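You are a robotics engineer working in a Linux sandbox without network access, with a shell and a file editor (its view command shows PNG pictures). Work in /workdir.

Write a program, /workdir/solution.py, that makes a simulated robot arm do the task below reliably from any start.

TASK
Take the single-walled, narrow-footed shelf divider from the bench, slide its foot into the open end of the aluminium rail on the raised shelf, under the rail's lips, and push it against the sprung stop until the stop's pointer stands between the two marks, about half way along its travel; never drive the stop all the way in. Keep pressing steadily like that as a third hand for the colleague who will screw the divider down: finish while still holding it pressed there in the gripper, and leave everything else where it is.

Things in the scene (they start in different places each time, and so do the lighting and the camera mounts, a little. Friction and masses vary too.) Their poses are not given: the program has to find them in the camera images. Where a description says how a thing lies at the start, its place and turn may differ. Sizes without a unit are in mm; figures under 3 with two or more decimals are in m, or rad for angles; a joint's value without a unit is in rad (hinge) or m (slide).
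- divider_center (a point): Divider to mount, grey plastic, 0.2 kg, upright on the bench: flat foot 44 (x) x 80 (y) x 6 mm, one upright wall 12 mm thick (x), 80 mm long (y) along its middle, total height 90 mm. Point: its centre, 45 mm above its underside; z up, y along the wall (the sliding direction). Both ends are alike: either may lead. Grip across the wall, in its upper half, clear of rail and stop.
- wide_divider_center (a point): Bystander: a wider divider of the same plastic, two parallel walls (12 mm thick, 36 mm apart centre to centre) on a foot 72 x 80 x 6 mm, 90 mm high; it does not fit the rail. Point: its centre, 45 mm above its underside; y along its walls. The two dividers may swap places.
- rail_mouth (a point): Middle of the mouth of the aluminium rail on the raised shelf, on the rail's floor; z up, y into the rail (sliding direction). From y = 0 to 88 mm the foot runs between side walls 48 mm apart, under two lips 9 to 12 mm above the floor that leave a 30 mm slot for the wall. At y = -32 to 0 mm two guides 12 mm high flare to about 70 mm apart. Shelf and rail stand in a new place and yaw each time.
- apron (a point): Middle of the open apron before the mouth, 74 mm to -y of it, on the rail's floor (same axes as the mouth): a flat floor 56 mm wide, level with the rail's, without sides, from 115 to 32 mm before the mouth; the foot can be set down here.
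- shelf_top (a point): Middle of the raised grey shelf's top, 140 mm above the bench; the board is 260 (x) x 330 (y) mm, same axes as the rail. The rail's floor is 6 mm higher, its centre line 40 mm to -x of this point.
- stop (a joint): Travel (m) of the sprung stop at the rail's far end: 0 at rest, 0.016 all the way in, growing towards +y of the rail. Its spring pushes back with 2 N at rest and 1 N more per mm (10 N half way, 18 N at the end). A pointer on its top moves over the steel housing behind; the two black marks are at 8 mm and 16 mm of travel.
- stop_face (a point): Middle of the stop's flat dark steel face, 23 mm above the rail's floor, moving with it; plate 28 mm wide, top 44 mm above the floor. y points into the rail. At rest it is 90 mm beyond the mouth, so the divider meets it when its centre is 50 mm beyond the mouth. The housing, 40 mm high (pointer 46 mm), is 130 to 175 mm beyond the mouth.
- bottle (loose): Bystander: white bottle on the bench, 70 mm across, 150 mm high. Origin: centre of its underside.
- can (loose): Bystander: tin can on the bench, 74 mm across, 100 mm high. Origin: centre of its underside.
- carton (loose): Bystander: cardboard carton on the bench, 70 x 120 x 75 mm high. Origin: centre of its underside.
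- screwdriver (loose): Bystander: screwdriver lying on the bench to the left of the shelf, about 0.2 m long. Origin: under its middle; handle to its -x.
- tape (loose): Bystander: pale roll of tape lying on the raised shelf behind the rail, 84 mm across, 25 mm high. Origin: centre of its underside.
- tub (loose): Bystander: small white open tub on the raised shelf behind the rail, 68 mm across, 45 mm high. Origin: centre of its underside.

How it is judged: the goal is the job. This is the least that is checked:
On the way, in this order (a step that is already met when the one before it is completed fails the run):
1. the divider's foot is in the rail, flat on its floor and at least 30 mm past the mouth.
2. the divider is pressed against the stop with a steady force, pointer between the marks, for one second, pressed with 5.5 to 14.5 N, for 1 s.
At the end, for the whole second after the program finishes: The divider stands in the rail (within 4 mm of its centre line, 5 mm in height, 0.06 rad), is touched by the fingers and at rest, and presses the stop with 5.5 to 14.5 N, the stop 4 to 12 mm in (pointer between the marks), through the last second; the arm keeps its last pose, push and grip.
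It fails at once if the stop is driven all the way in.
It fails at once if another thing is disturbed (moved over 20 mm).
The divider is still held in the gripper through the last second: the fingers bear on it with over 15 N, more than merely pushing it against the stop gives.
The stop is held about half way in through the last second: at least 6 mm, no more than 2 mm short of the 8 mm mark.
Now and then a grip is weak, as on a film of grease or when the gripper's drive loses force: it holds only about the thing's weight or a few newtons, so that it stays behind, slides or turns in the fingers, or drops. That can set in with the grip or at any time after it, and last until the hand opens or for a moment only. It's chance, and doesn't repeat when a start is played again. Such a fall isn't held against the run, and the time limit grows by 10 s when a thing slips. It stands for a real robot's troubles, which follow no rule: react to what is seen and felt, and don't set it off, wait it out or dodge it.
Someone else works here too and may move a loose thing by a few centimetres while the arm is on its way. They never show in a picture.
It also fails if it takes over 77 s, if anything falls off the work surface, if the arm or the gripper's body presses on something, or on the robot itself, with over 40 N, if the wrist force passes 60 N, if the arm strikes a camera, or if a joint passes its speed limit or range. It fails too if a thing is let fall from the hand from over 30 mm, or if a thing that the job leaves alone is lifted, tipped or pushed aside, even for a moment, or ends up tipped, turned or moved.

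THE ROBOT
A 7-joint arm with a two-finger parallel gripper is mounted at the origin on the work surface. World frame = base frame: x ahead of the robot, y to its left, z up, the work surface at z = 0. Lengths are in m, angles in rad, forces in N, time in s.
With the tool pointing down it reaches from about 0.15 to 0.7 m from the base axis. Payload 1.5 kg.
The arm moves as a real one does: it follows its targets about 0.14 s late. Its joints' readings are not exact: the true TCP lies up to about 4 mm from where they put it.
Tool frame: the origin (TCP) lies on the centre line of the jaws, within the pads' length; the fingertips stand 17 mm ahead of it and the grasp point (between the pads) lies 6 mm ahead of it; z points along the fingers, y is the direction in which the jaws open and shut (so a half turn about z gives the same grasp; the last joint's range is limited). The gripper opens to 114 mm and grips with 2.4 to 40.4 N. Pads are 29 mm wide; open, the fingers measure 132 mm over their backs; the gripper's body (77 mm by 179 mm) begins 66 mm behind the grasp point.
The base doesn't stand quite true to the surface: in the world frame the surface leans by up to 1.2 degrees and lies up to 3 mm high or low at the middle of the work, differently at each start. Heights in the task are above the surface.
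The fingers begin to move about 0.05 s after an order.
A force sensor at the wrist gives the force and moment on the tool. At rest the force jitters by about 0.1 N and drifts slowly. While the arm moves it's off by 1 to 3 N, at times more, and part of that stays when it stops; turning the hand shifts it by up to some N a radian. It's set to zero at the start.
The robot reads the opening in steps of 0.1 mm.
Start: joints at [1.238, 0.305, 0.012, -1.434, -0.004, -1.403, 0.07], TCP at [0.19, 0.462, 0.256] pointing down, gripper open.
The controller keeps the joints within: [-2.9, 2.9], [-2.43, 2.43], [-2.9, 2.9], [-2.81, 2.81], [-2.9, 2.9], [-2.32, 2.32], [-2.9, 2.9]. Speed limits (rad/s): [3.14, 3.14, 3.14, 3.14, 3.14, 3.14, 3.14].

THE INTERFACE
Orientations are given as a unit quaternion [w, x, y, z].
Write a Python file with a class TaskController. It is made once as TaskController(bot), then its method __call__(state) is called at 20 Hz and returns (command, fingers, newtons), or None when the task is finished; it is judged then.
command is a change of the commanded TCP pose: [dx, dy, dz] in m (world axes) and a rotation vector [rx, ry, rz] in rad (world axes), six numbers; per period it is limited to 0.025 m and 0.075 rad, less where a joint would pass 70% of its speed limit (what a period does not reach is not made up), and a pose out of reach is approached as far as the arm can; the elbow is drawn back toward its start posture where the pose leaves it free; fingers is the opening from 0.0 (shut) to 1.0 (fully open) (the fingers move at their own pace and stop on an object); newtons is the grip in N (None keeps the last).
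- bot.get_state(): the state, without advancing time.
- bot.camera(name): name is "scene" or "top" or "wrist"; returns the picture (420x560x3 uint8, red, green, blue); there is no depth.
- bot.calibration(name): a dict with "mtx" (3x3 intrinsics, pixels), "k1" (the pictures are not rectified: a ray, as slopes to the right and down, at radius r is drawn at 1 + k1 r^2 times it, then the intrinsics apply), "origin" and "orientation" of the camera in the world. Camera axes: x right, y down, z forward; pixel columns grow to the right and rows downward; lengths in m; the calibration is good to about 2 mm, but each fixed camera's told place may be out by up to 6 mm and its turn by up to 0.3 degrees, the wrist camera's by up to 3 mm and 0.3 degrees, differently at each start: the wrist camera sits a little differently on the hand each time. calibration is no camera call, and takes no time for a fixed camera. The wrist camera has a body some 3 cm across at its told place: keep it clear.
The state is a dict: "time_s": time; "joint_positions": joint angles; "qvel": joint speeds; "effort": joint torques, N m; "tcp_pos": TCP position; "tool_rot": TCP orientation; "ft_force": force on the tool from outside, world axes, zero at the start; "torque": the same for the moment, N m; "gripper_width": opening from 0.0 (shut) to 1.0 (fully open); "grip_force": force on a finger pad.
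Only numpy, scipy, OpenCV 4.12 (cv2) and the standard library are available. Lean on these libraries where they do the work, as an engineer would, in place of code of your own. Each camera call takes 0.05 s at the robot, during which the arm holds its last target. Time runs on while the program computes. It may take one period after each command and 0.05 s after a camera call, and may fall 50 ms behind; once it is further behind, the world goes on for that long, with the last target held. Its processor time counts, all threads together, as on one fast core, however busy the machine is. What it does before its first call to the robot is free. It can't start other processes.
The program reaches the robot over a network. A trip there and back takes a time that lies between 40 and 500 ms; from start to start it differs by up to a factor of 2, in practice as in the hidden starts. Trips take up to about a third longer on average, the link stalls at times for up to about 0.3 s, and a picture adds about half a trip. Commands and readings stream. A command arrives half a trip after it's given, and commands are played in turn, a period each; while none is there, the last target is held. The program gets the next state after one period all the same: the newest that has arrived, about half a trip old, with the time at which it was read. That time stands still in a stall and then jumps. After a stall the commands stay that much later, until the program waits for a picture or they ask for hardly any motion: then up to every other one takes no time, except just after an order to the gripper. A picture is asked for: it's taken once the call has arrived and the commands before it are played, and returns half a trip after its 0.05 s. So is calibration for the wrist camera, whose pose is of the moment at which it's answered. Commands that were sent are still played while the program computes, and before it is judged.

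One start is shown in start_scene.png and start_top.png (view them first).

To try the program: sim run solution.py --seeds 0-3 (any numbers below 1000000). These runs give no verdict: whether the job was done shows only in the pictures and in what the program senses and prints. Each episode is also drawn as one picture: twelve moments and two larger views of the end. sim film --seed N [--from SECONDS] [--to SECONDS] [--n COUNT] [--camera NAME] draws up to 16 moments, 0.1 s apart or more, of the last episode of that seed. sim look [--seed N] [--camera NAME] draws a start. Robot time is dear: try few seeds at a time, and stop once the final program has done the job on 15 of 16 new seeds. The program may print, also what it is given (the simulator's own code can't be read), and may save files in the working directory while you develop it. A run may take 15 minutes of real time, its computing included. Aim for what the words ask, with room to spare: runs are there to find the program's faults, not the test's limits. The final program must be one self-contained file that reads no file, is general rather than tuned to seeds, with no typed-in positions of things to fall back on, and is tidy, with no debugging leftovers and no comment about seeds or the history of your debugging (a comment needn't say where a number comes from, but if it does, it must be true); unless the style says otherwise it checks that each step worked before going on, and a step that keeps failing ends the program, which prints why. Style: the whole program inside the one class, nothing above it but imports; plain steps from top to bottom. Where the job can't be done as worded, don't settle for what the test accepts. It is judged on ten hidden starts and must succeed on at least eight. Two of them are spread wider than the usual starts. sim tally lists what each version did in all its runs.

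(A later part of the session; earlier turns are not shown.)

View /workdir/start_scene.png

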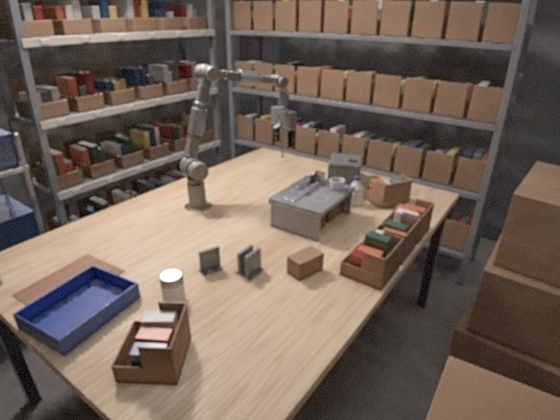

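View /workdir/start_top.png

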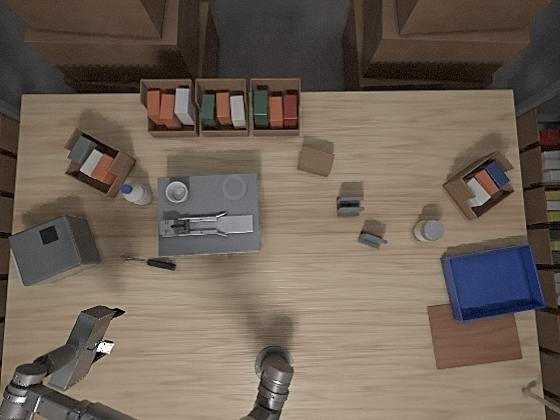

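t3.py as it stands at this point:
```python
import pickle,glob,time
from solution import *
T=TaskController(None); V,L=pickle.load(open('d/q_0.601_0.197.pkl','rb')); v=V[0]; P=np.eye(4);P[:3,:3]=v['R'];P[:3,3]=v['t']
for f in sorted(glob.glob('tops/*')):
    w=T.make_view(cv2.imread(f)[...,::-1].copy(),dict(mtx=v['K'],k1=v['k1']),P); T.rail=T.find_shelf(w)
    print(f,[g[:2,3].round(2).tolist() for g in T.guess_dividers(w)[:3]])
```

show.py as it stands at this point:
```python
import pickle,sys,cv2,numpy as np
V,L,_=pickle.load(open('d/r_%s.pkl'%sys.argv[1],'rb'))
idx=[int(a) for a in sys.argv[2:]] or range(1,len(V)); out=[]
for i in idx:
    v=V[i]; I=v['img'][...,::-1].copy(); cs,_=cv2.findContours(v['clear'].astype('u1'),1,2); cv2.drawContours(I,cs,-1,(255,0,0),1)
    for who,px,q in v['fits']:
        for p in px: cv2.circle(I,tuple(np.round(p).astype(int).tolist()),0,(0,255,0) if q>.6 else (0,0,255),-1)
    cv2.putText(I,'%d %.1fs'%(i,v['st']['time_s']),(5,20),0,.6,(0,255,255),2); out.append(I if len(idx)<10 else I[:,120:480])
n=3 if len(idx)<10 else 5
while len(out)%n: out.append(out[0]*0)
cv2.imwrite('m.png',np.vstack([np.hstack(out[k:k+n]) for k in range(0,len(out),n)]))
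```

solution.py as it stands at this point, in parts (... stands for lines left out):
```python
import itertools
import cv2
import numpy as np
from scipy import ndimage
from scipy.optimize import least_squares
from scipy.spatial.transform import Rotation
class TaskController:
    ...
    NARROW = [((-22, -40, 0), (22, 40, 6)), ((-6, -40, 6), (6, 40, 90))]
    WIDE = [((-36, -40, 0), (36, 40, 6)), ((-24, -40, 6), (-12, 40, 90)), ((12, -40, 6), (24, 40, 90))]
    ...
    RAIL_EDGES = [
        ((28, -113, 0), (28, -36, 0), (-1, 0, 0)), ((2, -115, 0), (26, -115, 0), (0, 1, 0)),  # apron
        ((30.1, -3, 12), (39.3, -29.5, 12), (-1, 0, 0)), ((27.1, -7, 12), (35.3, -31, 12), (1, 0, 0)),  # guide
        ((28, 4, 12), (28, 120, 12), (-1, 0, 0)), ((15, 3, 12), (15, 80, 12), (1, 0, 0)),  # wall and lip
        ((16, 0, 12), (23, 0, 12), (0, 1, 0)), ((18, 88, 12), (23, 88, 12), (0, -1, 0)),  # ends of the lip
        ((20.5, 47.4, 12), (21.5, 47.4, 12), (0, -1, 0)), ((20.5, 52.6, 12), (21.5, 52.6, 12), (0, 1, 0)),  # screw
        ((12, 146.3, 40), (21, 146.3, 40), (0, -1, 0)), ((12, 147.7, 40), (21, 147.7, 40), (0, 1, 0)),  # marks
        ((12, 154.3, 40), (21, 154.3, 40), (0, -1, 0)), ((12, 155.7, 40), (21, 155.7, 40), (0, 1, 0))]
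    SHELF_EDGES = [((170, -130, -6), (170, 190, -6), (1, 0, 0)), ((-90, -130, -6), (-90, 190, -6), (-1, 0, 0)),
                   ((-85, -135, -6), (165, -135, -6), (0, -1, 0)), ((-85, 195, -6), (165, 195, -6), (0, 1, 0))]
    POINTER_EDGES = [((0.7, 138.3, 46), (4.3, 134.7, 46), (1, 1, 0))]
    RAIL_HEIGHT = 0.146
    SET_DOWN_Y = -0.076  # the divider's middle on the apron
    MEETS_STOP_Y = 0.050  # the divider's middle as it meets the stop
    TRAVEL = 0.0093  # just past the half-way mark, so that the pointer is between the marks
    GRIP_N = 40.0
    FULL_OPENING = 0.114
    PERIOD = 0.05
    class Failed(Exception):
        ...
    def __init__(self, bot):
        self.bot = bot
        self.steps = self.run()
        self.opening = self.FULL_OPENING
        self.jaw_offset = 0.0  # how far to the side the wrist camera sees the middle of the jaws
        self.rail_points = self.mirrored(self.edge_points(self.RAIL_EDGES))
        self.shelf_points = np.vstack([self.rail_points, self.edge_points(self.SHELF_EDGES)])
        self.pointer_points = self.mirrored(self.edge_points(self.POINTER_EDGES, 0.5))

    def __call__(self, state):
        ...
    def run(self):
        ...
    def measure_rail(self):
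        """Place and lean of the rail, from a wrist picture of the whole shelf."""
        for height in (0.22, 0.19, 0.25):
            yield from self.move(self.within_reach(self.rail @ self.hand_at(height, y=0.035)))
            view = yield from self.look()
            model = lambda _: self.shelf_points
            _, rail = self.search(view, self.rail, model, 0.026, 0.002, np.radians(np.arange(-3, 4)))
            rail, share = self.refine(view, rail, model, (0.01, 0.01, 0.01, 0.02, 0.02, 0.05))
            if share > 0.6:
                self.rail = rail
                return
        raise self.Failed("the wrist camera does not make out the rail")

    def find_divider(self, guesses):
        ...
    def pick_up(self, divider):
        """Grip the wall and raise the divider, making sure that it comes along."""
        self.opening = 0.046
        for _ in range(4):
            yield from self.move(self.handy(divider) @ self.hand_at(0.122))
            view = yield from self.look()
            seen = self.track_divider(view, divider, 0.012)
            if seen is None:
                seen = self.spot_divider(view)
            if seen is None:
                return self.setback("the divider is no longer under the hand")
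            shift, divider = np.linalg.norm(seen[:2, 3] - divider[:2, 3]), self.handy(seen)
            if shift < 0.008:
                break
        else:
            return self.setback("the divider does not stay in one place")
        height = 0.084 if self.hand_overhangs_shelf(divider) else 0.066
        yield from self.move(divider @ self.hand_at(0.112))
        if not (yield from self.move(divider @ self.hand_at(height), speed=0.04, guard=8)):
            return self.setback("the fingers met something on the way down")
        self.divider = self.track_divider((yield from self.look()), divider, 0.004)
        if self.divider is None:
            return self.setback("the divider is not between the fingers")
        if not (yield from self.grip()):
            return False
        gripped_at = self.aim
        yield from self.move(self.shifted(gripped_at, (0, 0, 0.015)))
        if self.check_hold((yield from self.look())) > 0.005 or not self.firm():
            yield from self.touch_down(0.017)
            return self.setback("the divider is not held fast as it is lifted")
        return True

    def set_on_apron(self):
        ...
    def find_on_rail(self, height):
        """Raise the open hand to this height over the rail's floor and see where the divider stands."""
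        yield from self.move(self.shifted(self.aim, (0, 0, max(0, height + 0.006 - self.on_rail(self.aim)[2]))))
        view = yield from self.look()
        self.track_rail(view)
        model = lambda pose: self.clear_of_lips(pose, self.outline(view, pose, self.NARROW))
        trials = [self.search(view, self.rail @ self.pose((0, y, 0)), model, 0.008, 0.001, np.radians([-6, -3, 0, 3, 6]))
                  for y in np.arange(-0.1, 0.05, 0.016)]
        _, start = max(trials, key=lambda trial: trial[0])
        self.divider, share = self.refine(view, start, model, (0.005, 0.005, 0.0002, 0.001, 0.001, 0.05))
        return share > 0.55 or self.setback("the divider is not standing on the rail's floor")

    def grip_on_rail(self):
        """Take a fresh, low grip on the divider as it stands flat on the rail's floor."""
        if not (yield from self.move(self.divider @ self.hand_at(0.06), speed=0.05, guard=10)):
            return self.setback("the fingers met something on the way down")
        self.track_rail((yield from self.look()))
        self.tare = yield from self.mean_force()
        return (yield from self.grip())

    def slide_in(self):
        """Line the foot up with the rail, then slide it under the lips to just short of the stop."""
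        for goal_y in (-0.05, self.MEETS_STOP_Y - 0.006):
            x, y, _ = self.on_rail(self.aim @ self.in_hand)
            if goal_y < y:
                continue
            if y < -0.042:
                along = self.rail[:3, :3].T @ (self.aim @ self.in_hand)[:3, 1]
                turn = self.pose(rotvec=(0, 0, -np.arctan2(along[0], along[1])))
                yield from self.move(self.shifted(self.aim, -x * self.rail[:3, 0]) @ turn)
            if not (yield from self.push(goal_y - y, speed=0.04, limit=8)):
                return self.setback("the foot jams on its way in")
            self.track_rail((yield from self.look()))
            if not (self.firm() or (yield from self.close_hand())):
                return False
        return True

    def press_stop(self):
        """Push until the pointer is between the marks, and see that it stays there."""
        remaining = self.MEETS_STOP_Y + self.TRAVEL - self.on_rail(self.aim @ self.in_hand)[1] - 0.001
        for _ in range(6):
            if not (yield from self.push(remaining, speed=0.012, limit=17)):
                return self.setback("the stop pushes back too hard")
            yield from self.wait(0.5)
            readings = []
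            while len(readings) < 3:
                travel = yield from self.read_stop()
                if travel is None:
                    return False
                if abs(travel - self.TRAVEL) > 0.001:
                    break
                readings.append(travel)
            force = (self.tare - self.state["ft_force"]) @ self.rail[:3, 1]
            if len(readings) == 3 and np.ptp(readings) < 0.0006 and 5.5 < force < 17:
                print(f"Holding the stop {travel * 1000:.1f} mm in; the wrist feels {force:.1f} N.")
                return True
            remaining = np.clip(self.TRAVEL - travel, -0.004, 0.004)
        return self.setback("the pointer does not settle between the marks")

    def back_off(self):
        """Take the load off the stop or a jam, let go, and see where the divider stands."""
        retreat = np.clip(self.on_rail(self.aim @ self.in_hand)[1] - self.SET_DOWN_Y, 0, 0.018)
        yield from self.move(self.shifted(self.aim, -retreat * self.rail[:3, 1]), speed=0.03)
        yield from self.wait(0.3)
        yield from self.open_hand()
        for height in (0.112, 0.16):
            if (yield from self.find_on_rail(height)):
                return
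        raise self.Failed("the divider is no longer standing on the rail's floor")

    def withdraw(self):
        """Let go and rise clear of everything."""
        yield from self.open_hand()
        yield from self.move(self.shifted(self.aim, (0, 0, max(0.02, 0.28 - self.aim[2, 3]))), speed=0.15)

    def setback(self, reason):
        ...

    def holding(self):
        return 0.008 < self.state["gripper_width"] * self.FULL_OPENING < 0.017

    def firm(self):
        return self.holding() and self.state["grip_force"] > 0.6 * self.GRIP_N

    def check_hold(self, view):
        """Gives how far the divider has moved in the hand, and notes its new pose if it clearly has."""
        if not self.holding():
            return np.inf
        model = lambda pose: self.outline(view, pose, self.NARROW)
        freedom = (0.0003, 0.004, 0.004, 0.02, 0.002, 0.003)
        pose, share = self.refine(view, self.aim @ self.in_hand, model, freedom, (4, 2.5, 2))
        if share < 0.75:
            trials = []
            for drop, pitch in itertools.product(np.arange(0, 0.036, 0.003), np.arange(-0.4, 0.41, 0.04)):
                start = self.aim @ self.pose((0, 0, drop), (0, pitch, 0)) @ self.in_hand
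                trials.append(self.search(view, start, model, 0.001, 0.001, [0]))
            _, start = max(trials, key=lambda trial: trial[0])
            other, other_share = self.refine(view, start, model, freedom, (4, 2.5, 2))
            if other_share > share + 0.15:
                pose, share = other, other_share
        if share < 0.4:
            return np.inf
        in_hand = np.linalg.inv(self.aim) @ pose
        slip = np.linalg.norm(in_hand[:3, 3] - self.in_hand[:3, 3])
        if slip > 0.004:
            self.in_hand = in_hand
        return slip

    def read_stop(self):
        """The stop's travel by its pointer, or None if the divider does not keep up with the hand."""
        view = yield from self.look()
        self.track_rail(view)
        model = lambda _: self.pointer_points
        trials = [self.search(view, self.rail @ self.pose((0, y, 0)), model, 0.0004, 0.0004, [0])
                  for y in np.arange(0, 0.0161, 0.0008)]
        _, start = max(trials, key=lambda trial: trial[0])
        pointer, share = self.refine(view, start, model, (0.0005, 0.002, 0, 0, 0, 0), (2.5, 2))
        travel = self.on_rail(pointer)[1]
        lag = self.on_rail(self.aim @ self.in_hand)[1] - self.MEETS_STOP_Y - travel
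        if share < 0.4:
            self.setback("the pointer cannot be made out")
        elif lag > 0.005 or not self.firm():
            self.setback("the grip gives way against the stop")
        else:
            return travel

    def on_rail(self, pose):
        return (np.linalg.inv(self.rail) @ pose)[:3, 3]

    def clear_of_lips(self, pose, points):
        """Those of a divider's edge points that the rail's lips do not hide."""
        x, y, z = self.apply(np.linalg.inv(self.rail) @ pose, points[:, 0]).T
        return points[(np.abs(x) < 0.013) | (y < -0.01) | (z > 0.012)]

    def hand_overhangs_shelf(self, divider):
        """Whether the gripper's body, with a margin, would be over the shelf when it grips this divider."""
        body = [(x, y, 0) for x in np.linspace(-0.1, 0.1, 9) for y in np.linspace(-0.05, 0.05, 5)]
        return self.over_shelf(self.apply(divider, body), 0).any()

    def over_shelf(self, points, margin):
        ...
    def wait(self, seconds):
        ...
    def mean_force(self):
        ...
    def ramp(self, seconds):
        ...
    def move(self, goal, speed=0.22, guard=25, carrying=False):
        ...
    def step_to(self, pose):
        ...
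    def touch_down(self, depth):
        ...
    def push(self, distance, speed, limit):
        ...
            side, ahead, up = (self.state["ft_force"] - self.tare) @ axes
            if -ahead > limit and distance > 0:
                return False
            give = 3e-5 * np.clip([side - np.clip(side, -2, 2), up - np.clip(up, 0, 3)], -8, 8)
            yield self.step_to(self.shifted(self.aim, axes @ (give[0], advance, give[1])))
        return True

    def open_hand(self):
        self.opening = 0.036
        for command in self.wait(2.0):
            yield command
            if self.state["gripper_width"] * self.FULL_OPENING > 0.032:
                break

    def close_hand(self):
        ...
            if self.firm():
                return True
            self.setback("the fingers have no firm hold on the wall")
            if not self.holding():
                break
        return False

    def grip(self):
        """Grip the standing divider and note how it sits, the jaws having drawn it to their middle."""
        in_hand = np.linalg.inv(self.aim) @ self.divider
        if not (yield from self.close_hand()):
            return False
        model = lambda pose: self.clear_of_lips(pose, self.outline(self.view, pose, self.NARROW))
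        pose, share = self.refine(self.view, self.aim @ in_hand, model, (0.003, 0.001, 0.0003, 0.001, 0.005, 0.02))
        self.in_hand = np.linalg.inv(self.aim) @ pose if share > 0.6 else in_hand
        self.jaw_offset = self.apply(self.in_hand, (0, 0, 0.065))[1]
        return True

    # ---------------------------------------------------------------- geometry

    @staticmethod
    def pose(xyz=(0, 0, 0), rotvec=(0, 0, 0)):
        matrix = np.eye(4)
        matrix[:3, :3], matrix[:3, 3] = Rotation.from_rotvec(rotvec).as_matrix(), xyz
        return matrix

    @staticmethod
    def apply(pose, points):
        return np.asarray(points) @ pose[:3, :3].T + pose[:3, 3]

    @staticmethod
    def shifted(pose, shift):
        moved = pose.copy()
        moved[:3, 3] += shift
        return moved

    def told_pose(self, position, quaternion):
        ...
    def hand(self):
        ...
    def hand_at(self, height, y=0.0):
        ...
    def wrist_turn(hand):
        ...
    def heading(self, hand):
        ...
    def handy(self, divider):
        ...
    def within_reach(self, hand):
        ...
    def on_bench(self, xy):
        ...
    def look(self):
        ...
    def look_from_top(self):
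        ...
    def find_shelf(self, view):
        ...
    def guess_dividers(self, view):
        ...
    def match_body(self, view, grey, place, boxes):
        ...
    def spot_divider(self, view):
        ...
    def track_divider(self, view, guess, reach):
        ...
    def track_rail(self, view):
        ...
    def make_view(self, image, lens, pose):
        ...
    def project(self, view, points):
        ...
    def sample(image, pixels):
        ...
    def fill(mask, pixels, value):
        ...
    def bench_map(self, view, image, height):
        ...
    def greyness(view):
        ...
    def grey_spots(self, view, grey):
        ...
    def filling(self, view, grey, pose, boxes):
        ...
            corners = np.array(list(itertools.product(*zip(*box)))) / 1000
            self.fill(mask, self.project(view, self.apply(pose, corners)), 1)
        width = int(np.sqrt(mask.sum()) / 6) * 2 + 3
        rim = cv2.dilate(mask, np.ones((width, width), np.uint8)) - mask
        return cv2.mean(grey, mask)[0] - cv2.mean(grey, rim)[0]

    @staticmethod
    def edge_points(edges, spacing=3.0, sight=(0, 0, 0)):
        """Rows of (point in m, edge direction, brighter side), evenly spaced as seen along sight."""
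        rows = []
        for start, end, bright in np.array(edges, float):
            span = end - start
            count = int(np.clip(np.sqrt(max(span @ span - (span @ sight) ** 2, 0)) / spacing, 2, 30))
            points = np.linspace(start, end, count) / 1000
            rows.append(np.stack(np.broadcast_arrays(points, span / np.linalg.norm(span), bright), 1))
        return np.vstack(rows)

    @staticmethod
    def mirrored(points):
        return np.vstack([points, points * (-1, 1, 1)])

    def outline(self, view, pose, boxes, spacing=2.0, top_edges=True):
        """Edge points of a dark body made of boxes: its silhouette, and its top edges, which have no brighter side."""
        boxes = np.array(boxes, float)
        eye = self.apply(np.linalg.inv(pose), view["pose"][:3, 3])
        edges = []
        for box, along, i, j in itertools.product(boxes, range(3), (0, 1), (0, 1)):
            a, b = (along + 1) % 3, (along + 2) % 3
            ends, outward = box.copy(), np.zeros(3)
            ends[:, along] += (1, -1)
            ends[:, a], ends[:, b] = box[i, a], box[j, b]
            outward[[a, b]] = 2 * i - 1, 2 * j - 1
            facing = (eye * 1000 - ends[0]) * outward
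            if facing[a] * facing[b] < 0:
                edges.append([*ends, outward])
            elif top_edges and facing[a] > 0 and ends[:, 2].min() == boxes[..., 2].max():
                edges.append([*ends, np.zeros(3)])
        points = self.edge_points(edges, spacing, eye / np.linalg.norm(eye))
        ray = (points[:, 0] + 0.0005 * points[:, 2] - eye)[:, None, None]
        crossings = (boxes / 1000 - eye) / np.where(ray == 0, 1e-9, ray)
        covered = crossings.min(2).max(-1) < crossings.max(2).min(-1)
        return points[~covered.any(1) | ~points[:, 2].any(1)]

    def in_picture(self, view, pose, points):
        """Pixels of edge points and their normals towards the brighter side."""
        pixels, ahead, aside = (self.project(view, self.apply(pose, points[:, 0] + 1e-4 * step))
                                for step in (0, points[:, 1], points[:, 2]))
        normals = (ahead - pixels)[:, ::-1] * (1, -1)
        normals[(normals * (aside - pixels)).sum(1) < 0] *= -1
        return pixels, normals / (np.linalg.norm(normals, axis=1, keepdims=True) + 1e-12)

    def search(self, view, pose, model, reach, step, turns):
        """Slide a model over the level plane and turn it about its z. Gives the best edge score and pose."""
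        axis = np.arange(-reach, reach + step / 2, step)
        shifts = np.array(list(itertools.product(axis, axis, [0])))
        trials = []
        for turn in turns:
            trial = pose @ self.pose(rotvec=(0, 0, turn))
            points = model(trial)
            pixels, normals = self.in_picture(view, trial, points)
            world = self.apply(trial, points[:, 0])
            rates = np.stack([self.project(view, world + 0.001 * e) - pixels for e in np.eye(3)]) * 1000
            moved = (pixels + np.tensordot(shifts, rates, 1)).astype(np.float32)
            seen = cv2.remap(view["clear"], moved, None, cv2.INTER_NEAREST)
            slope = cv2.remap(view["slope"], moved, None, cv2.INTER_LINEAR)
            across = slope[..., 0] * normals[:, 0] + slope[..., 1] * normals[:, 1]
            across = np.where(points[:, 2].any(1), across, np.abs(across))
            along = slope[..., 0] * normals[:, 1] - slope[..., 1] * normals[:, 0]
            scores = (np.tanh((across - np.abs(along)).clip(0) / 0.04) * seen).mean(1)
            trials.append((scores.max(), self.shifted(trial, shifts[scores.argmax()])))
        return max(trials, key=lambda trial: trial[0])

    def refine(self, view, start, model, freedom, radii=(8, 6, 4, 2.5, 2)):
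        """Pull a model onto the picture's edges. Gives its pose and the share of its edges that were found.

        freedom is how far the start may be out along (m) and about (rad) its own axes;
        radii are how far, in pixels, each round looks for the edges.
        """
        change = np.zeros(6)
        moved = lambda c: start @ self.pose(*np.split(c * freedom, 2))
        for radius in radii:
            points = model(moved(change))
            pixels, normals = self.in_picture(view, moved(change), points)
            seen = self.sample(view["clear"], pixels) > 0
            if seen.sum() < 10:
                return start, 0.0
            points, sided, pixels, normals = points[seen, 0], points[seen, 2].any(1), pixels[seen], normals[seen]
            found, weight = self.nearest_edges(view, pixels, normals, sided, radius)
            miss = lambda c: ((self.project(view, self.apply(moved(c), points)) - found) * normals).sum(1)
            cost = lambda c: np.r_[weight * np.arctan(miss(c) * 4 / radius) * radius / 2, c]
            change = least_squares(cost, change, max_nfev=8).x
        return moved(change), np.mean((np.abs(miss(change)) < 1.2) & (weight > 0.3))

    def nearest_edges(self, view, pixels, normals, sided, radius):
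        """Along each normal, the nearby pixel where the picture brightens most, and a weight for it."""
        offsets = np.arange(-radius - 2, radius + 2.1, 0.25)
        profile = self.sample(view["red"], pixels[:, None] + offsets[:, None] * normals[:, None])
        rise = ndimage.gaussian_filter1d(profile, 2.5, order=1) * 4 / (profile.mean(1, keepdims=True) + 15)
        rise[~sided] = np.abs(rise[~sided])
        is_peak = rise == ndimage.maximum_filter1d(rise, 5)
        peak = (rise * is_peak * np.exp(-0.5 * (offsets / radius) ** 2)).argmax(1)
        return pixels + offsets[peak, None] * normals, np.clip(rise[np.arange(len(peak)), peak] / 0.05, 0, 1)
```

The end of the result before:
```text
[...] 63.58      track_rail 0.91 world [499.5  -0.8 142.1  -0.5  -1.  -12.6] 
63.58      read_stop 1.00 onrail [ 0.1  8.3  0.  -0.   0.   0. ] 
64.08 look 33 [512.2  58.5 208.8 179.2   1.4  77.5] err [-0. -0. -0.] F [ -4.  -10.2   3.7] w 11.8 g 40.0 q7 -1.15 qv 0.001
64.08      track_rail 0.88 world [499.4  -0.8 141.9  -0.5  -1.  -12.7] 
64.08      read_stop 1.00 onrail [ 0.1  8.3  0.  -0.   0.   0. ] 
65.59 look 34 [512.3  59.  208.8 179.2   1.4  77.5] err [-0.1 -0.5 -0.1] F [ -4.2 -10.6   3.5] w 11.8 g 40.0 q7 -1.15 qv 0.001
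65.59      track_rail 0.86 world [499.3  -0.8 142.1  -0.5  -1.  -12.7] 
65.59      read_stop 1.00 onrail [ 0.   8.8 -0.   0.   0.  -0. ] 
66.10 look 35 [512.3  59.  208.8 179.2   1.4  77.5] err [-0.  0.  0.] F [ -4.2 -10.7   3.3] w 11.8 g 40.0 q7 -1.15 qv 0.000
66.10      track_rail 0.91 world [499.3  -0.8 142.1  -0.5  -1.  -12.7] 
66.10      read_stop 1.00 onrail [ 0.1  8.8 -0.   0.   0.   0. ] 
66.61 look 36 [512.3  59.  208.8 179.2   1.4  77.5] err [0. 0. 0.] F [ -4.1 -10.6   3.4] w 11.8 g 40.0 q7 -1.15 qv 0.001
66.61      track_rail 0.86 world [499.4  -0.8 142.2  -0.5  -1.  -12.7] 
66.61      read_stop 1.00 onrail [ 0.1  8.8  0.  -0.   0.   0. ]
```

```bash
cd /workdir; python3 show.py 494_000 4 6 7 10 12 19 20 24 26; cp m.png m2.png; python3 show.py 419_211 12 20 21
```

View /workdir/m2.png

View /workdir/m.png

View /workdir/pics/film_8_11.png

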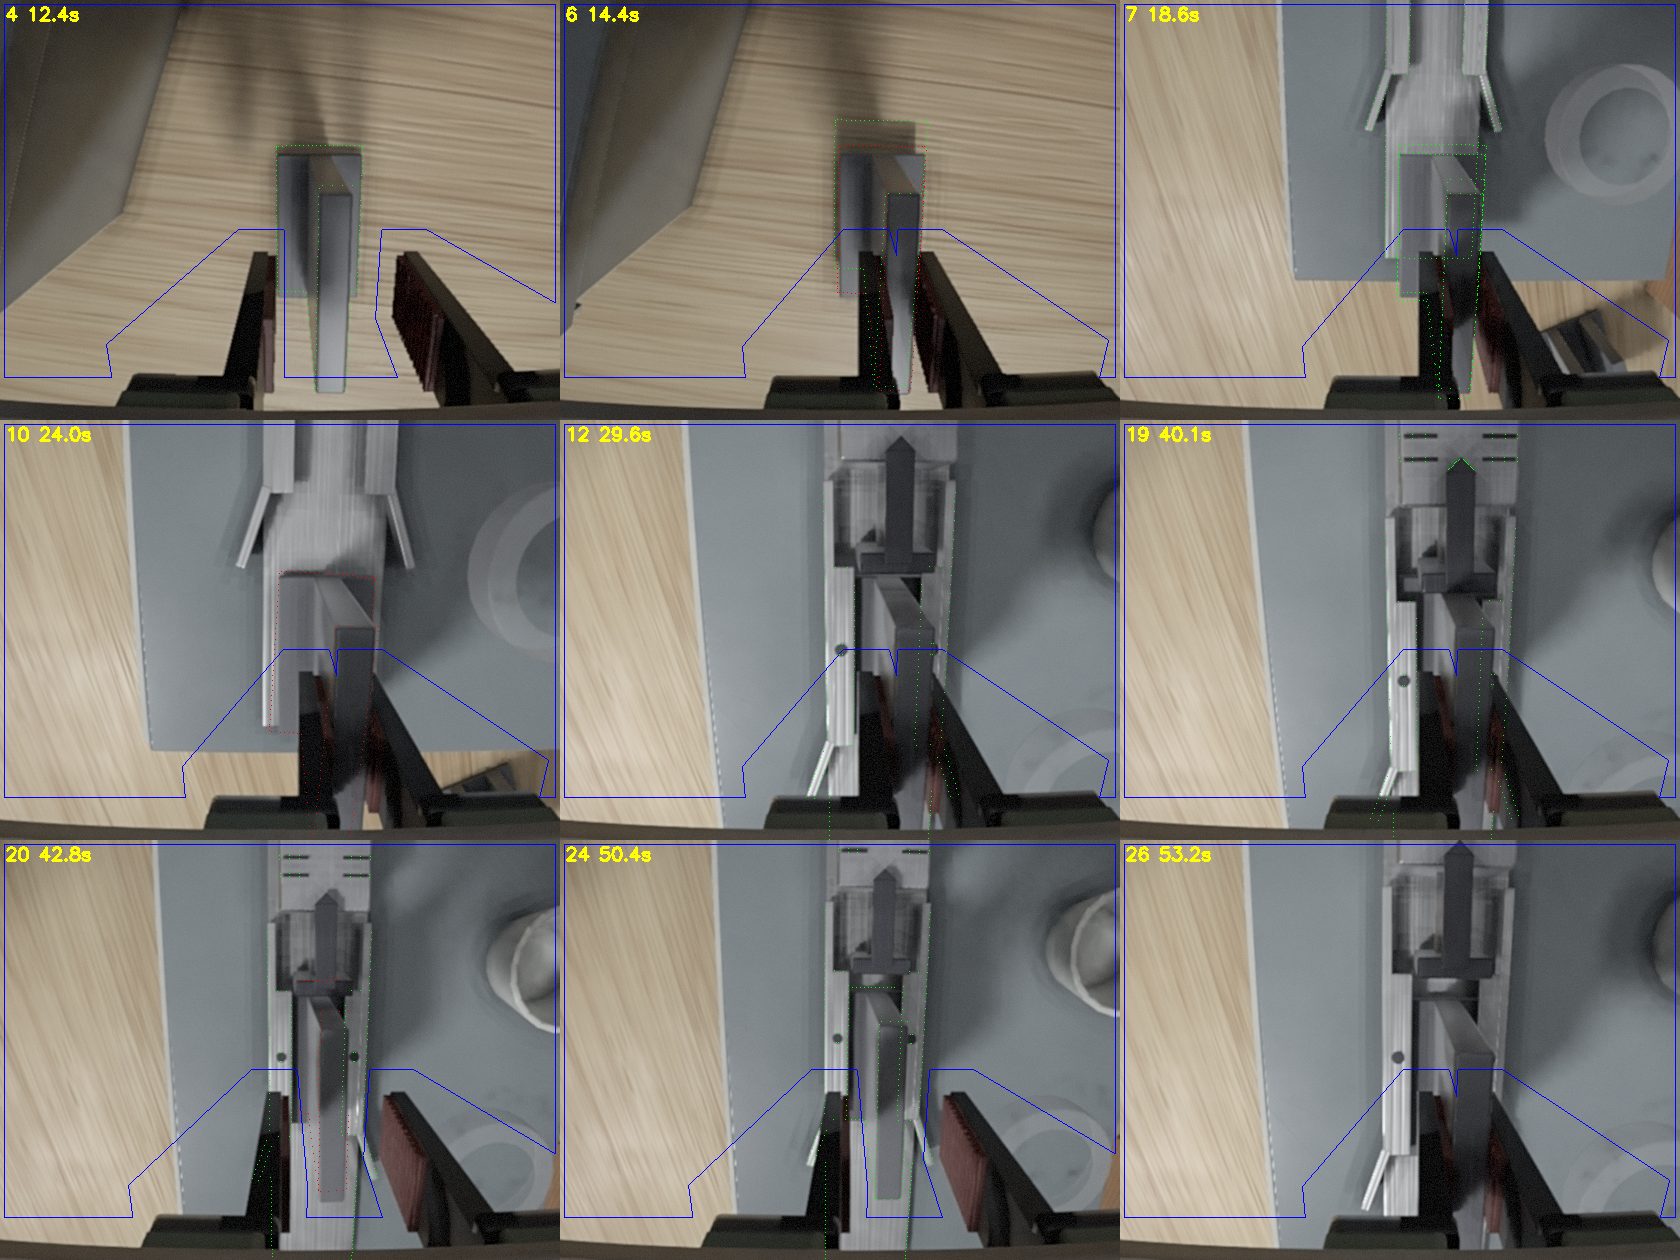

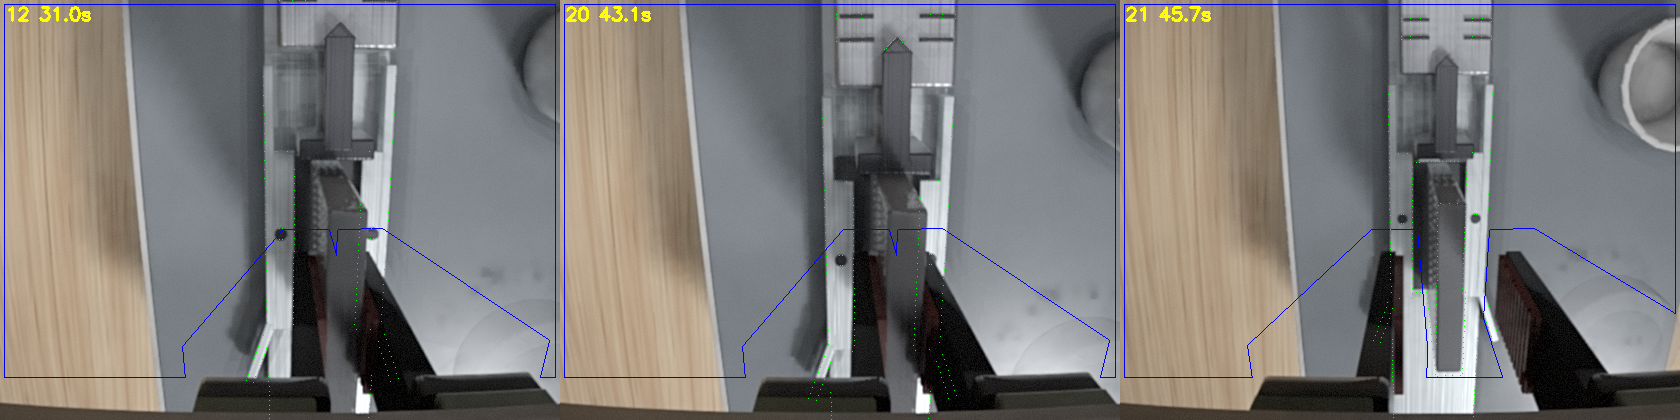

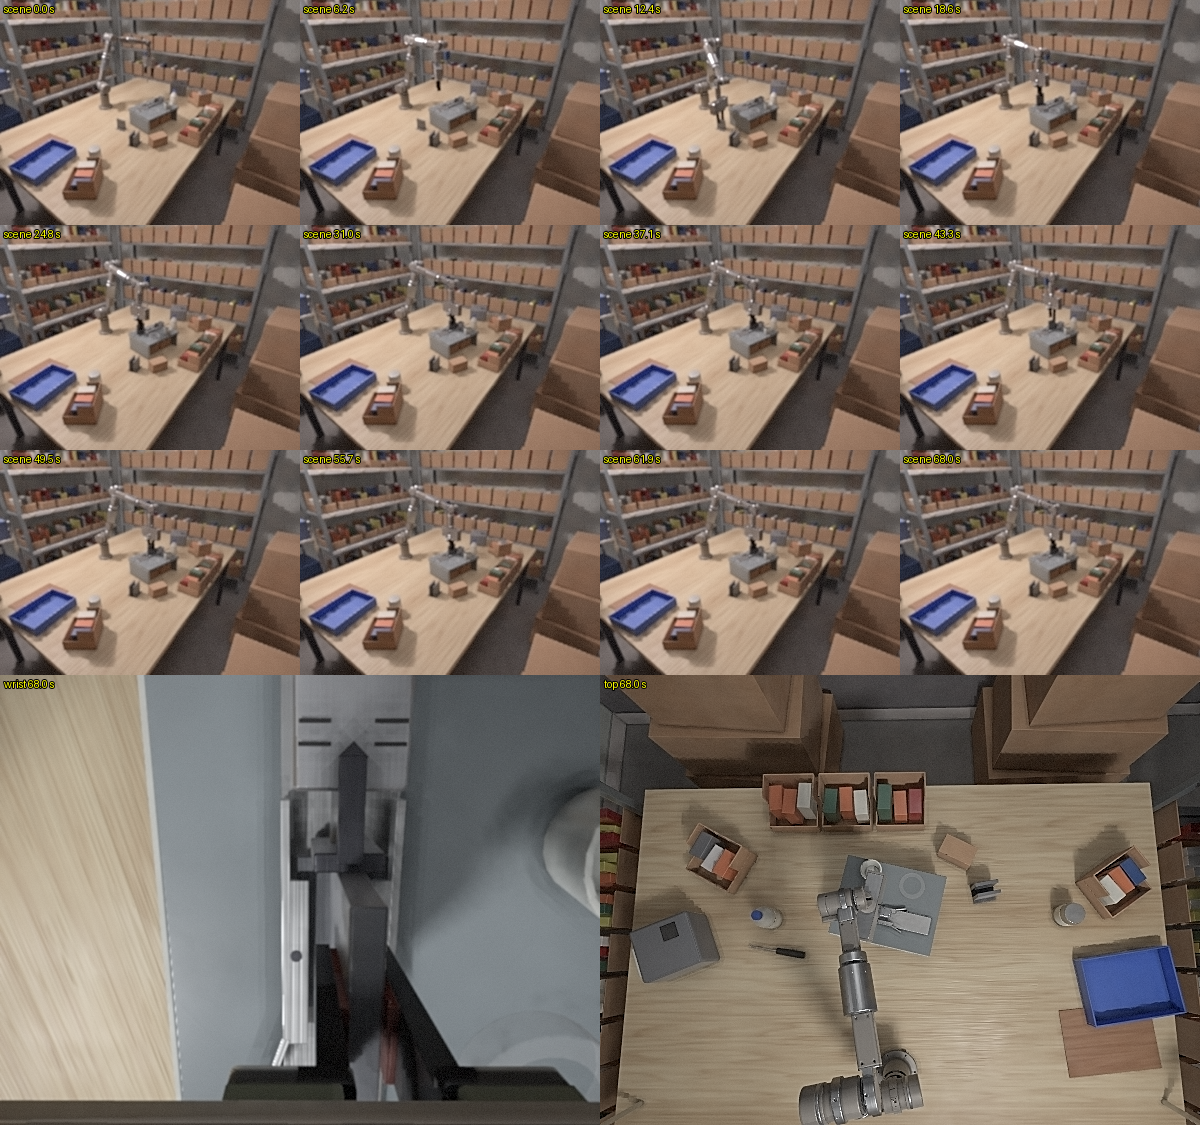

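```bash
cd /workdir; python3 - <<'E'
s=open('solution.py').read()
def rep(a,b):
    global s
    assert s.count(a)==1,a
    s=s.replace(a,b)
def between(a,b,new):
    global s
    i=s.index(a); j=s.index(b,i); s=s[:i]+new+s[j:]
rep("self.track_divider((yield from self.look()), divider, 0.004)","self.track_divider((yield from self.look()), divider, 0.002)")
rep("""        gripped_at = self.aim
        yield from self.move(self.shifted(gripped_at, (0, 0, 0.015)))
        if self.check_hold((yield from self.look())) > 0.005 or not self.firm():
""","""        yield from self.move(self.shifted(self.aim, (0, 0, 0.015)))
        if self.slipped((yield from self.look())) or not self.firm():
""")
rep("""        view = yield from self.look()
        self.track_rail(view)
        self.check_hold(view)
        yield from self.move(over_apron(0.003), speed=0.06, guard=8, carrying=True)
        if self.holding():
            yield from self.touch_down(0.045)
""","""        self.track_rail((yield from self.look()))
        if (yield from self.move(over_apron(0.003), speed=0.04, guard=5, carrying=True)):
            yield from self.touch_down(0.02)
""")
between("    def slide_in","    def withdraw",'''    def slide_in(self):
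        """Line the foot up with the rail, then slide it under the lips to just short of the stop."""
        for goal_y in (-0.05, self.MEETS_STOP_Y - 0.006):
            x, y, _ = self.on_rail(self.aim @ self.in_hand)
            if goal_y < y + 0.008:
                continue
            if not (yield from self.push(goal_y - y, speed=0.04, limit=8, aside=-x if y < -0.042 else 0)):
                return self.setback("the foot jams on its way in")
            self.track_rail((yield from self.look()))
            if not (self.firm() or (yield from self.close_hand())):
                return False
        if self.on_rail(self.aim @ self.in_hand)[1] < 0.03:
            return self.setback("the foot has not gone far enough into the rail")
        return True

    def press_stop(self):
        """Push until the pointer is between the marks, and see that it stays there for a second."""
        distance = self.MEETS_STOP_Y + self.TRAVEL - self.on_rail(self.aim @ self.in_hand)[1]
        for _ in range(7):
            if not (yield from self.push(distance, speed=0.018, limit=16)):
                return self.setback("the stop pushes back too hard")
            yield from self.wait(0.3)
            readings = []
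            while len(readings) < 3:
                travel = yield from self.read_stop()
                if travel is None:
                    return False
                if abs(travel - self.TRAVEL) > 0.0008:
                    break
                readings.append(travel)
            if len(readings) == 3 and np.ptp(readings) < 0.0005 and self.resistance() > 5.5:
                print(f"Holding the stop {travel * 1000:.1f} mm in; the wrist feels {self.resistance():.1f} N.")
                return True
            # The arm is about as soft as the spring, so a correction must be about twice the shortfall.
            distance = np.clip(2 * (self.TRAVEL - travel), -0.006, 0.011)
        return self.setback("the pointer does not settle between the marks")

    def back_off(self):
        """Take the load off the stop or a jam, let go, and see where the divider stands."""
        room = max(0, self.on_rail(self.aim @ self.in_hand)[1] - self.SET_DOWN_Y)
        retreat = min(room, 0.012 + 0.002 * np.clip(self.resistance(), 0, 12))
        yield from self.move(self.shifted(self.aim, -retreat * self.rail[:3, 1]), speed=0.03)
        yield from self.wait(0.3)
        yield from self.open_hand()
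        for height in (0.112, 0.16):
            if (yield from self.find_on_rail(height)):
                return
        raise self.Failed("the divider is no longer standing on the rail's floor")

''')
between("    def check_hold","    def read_stop",'''    def resistance(self):
        return (self.tare - self.state["ft_force"]) @ self.rail[:3, 1]

    def slipped(self, view):
        """Whether the wall's front corner has moved in the wrist picture since the grip was taken."""
        u, v = self.project(view, self.apply(self.aim @ self.in_hand, (0, 0.04, 0.09))).round().astype(int)
        corner = self.view["red"][v - 22:v + 22, u - 24:u + 20]
        match = cv2.matchTemplate(view["red"][v - 52:v + 52, u - 39:u + 35], corner, cv2.TM_CCOEFF_NORMED)
        return match[27:34, 12:19].max() < max(0.4, match.max() - 0.05)

''')
rep("lag > 0.005","lag > 0.006")
between("    def clear_of_lips","    def hand_overhangs",'''    def outline_on_rail(self, view, pose):
        """The divider's edge points, less those that the rail's lips or the stop may hide."""
        points = self.outline(view, pose, self.NARROW)
        x, y, z = self.apply(np.linalg.inv(self.rail) @ pose, points[:, 0]).T
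        under_lips = (np.abs(x) > 0.013) & (y > -0.01) & (z < 0.012)
        return points[~under_lips & ((y < 0.078) | (z > 0.05))]

''')
rep("lambda pose: self.clear_of_lips(pose, self.outline(view, pose, self.NARROW))","lambda pose: self.outline_on_rail(view, pose)")
between("    def push(","    def open_hand",'''    def push(self, distance, speed, limit, aside=0.0):
        """Move along the rail, squared to it, giving way to its sides and bearing lightly on its floor."""
        axes = self.rail[:3, :3]
        lean = Rotation.from_matrix(axes @ self.hand_at(0)[:3, :3] @ self.aim[:3, :3].T).as_rotvec()
        for part in np.diff(self.ramp(0.4 + abs(distance) / speed), prepend=0):
            if distance > 0 and self.resistance() > limit:
                return False
            side, _, up = (self.state["ft_force"] - self.tare) @ axes
            give = 3e-5 * np.clip([side - np.clip(side, -2, 2), 0, up - np.clip(up, 0, 3)], -8, 8)
            pose = self.pose(rotvec=part * lean) @ self.aim
            pose[:3, 3] = self.aim[:3, 3] + axes @ (part * np.array([aside, distance, 0]) + give)
            yield self.step_to(pose)
        return True

''')
between("    def grip(self)","    # ---------------------------------------------------------------- geometry",'''    def grip(self):
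        """Grip the standing divider and note how it sits, the jaws having drawn it to their middle."""
        _, y, z = (np.linalg.inv(self.divider) @ self.aim)[:3, 3]
        if not (yield from self.close_hand()):
            return False
        self.in_hand = np.linalg.inv(self.hand_at(z - 0.006, y))
        if self.on_rail(self.divider)[1] < -0.05:
            model = lambda pose: self.outline(self.view, pose, self.NARROW)
            _, start = self.search(self.view, self.aim @ self.in_hand, model, 0.004, 0.0005, [0])
            pose, share = self.refine(self.view, start, model, (0.002, 0.002, 0.0005, 0, 0.003, 0.003), (4, 2.5, 2))
            if share > 0.65:
                self.jaw_offset = (np.linalg.inv(self.aim) @ pose)[1, 3]
                self.in_hand[1, 3] = self.jaw_offset
        return True

''')
rep("if self.on_rail(self.divider)[1] < -0.05:","if not self.over_shelf(self.divider[:3, 3], 0) or self.on_rail(self.divider)[1] < -0.05:")
# short edges count nearly as much as long ones; gloss or shadow can reverse an edge
rep("def edge_points(edges, spacing=3.0, sight=(0, 0, 0)):","def edge_points(edges, spacing=3.0, most=30, sight=(0, 0, 0)):")
rep("/ spacing, 2, 30))","/ spacing, 2, most))")
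rep("spacing, eye / np","spacing, 16, eye / np")
rep("spacing=2.0, top_edges","spacing=1.0, top_edges")
rep("""            across = np.where(points[:, 2].any(1), across, np.abs(across))
            along =""","""            along =""")
rep("""            scores = (np.tanh((across - np.abs(along)).clip(0) / 0.04) * seen).mean(1)
""","""            strength = np.tanh((np.abs(across) - np.abs(along)).clip(0) / 0.04) * seen
            scores = (strength * np.where(across > 0, 1, self.reversal(points))).mean(1)
""")
rep("points, sided, pixels, normals = points[seen, 0], points[seen, 2].any(1), pixels[seen], normals[seen]\n            found, weight = self.nearest_edges(view, pixels, normals, sided, radius)",
    "points, pixels, normals = points[seen], pixels[seen], normals[seen]\n            found, weight = self.nearest_edges(view, pixels, normals, self.reversal(points), radius)")
rep("self.apply(moved(c), points))","self.apply(moved(c), points[:, 0]))")
rep("normals, sided, radius):","normals, reversal, radius):")
rep("        rise[~sided] = np.abs(rise[~sided])\n","        rise = np.maximum(rise, -reversal[:, None] * rise)\n")
rep("    def in_picture",'''    @staticmethod
    def reversal(points):
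        """What each edge counts for if its other side is the brighter: the less sure its side, the more."""
        return np.clip(1 - np.linalg.norm(points[:, 2], axis=1), 0, 1)

    def in_picture''')
rep("edges.append([*ends, outward])","edges.append([*ends, outward * (0.35 if top_edges else 1)])")
rep("points[:, 0] + 0.0005 * points[:, 2] - eye","points[:, 0] + 0.0005 * np.sign(points[:, 2]) - eye")
s=s.replace("top_edges","close")
rep('''"""Edge points of a dark body made of boxes: its silhouette, and its top edges, which have no brighter side."""''','''"""Edge points on the silhouette of a dark body made of boxes.

        Seen from close by, its top edges show too, and gloss or shadow may reverse the silhouette's contrast.
        """''')
rep("self.opening = self.FULL_OPENING\n","self.opening = self.FULL_OPENING\n        self.tare = np.zeros(3)\n")
open('solution.py','w').write(s)
E
cat > t4.py <<'E'
import pickle,time,sys
from solution import *
np.set_printoptions(precision=1,suppress=True,linewidth=200)
def six(P): return np.r_[P[:3,3]*1000,np.degrees(Rotation.from_matrix(P[:3,:3]).as_euler('xyz'))]
def mk(i):
    v=V[i]; w=T.make_view(v['img'],v['lens'],v['pose']); w['clear']=v['clear'].astype('f4'); T.state=v['st']; T.aim=T.hand(); T.rail=v['rail']; return w
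for name,rails in (('494_000',(8,20,24,21,25)),('419_211',(8,21,22))):
  T=TaskController(None); V,L,mount=pickle.load(open('d/r_%s.pkl'%name,'rb'))
  o=T.refine
  def rf(*a):
    p,q=o(*a); print('   ',sys._getframe(1).f_code.co_name,round(q,2),six(np.linalg.inv(T.rail)@p)); return p,q
  T.refine=rf
  d=T.spot_divider(mk(2))
  for i in (3,4):
    w=mk(i); d=T.handy(T.track_divider(w,d,.012 if i==3 else .002))
  T.divider=d; T.view=mk(5)
  def ok(*a,**k):
    yield from (); return True
  T.move=ok; T.close_hand=ok; list(T.grip()); print(T.jaw_offset,T.slipped(mk(6)),T.slipped(mk(7)),T.slipped(mk(3)))
  for i in rails:
    w=mk(i)
    def lk():
        yield from (); return w
    T.look=lk; t=time.process_time(); list(T.find_on_rail(.1)); print(i,time.process_time()-t)
E
python3 t4.py; python3 t3.py | cut -c1-40
```

```text
    spot_divider 0.86 [ -58.9 -233.1 -146.3    0.6   -0.2  110.1]
    spot_divider 0.35 [ -53.4 -249.6 -152.1   -0.2   -0.2  111.5]
    spot_divider 0.34 [-114.2  -58.5 -145.2    0.1   -0.1   -0. ]
    spot_divider 0.3 [-108.1  -51.3 -142.7   -0.    -0.1   89.9]
    track_divider 0.75 [ -60.  -234.2 -150.5    0.7   -0.4  110. ]
    track_divider 0.97 [ -59.1 -233.  -147.5   -0.8    0.3  -69.4]
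    grip 0.75 [ -58.6 -233.6 -147.3   -0.1    1.   -69.8]
0.0010907150307334912 False True True
    track_rail 0.89 [ 0.2  0.5  0.5 -0.   0.   0. ]
    find_on_rail 0.79 [  1.5 -76.6  -0.1  -0.   -0.1   0.7]
8 0.14780129100000017
    track_rail 0.82 [ 0.1 -0.2  0.4 -0.   0.  -0. ]
    find_on_rail 0.52 [ 0.9 46.7  0.  -0.   0.   0.7]
42.8 s: the divider is not standing on the rail's floor.
20 0.15010299300000018
    track_rail 0.92 [ 0.3 -0.6  0.4 -0.   0.   0.1]
    find_on_rail 0.62 [ 2.3 37.2 -0.2  0.   0.   0.4]
24 0.15064472400000017
    track_rail 0.8 [-0.3  0.3 -0.9 -0.   0.  -0.1]
    find_on_rail 0.48 [ 3.6 44.7 -0.1  0.  -0.   6.2]
44.5 s: the divider is not standing on the rail's floor.
21 0.15502355899999998
    track_rail 0.83 [-0.2  0.2 -1.  -0.   0.   0.1]
    find_on_rail 0.56 [ 2.  50.5  0.   0.  -0.   6.1]
25 0.14696542000000035
    spot_divider 0.91 [-102.8 -510.3 -156.2    0.5   -0.5   82.1]
    spot_divider 0.57 [-100.2 -496.1 -155.8    0.4    0.8   81.1]
    spot_divider 0.48 [ -46.4 -733.7 -140.4   -0.     0.    59.6]
    spot_divider 0.44 [ -53.4 -726.6 -166.1    0.1    0.2   70.4]
    track_divider 0.87 [-102.5 -510.1 -155.5    0.8   -0.5   82.5]
    track_divider 0.87 [-101.8 -510.2 -153.6   -0.8    0.5  -97.4]
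    grip 0.92 [-101.5 -509.5 -153.9   -0.6    0.5  -97.5]
-0.0006131372531164025 False False True
    track_rail 0.84 [ 0.1  0.1 -0.5  0.   0.  -0. ]
    find_on_rail 0.82 [  0.1 -76.4  -0.2   0.1   0.    0.1]
8 0.15025805400000003
    track_rail 0.92 [-0.  -0.1  0.1  0.   0.  -0. ]
    find_on_rail 0.73 [-0.6 43.1 -0.  -0.   0.   0.4]
21 0.15719275199999982
    track_rail 0.78 [-0.4  0.  -0.5  0.  -0.  -0. ]
    find_on_rail 0.71 [-1.2 46.9 -0.  -0.   0.   0.7]
22 0.15941272500000014
tops/1.png [[0.42, -0.32], [0.36, 0.36],
tops/10.png [[0.37, -0.32], [0.39, 0.42]
tops/11.png [[0.4, -0.22], [0.4, 0.35], 
tops/12.png [[0.48, -0.18], [0.37, 0.37]
tops/13.png [[0.48, -0.32], [0.35, -0.26
tops/14.png [[0.36, -0.21], [0.41, 0.43]
tops/15.png [[0.52, -0.19], [0.4, 0.34],
tops/16.png [[0.59, -0.32], [0.35, 0.33]
tops/17.png [[0.76, 0.1], [0.44, -0.26],
tops/18.png [[0.41, -0.21], [0.42, 0.34]
tops/19.png [[0.38, -0.25], [0.57, -0.32
tops/2.png [[0.61, -0.31], [0.42, -0.26]
tops/20.png [[0.61, -0.29], [0.37, 0.41]
tops/21.png [[0.64, -0.26], [0.41, -0.27
tops/22.png [[0.45, -0.27], [0.58, -0.36
tops/23.png [[0.62, -0.22], [0.44, -0.28
tops/24.png [[0.46, -0.26], [0.38, -0.35
tops/25.png [[0.44, -0.29], [0.37, 0.4],
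tops/26.png [[0.37, -0.22], [0.44, 0.43]
tops/27.png [[0.53, -0.26], [0.4, 0.35],
tops/28.png [[0.56, -0.3], [0.43, -0.32]
tops/29.png [[0.43, -0.25], [0.62, -0.34
tops/3.png [[0.45, -0.22], [0.45, 0.34],
tops/30.png [[0.59, -0.23], [0.31, 0.39]
tops/31.png [[0.36, -0.39], [0.35, 0.4],
tops/32.png [[0.52, -0.34], [0.64, -0.34
tops/33.png [[0.42, -0.28], [0.46, 0.4],
tops/34.png [[0.36, -0.29], [0.58, -0.34
tops/35.png [[0.34, -0.29], [0.39, 0.4],
tops/36.png [[0.65, -0.27], [0.53, 0.39]
tops/37.png [[0.6, -0.37], [0.4, 0.65], 
tops/38.png [[0.43, -0.19], [0.38, 0.34]
tops/39.png [[0.4, -0.4], [0.38, 0.36], 
tops/4.png [[0.37, -0.3], [0.37, 0.39], 
tops/5.png [[0.5, -0.35], [0.41, -0.23],
tops/6.png [[0.43, 0.43], [0.34, -0.23],
```

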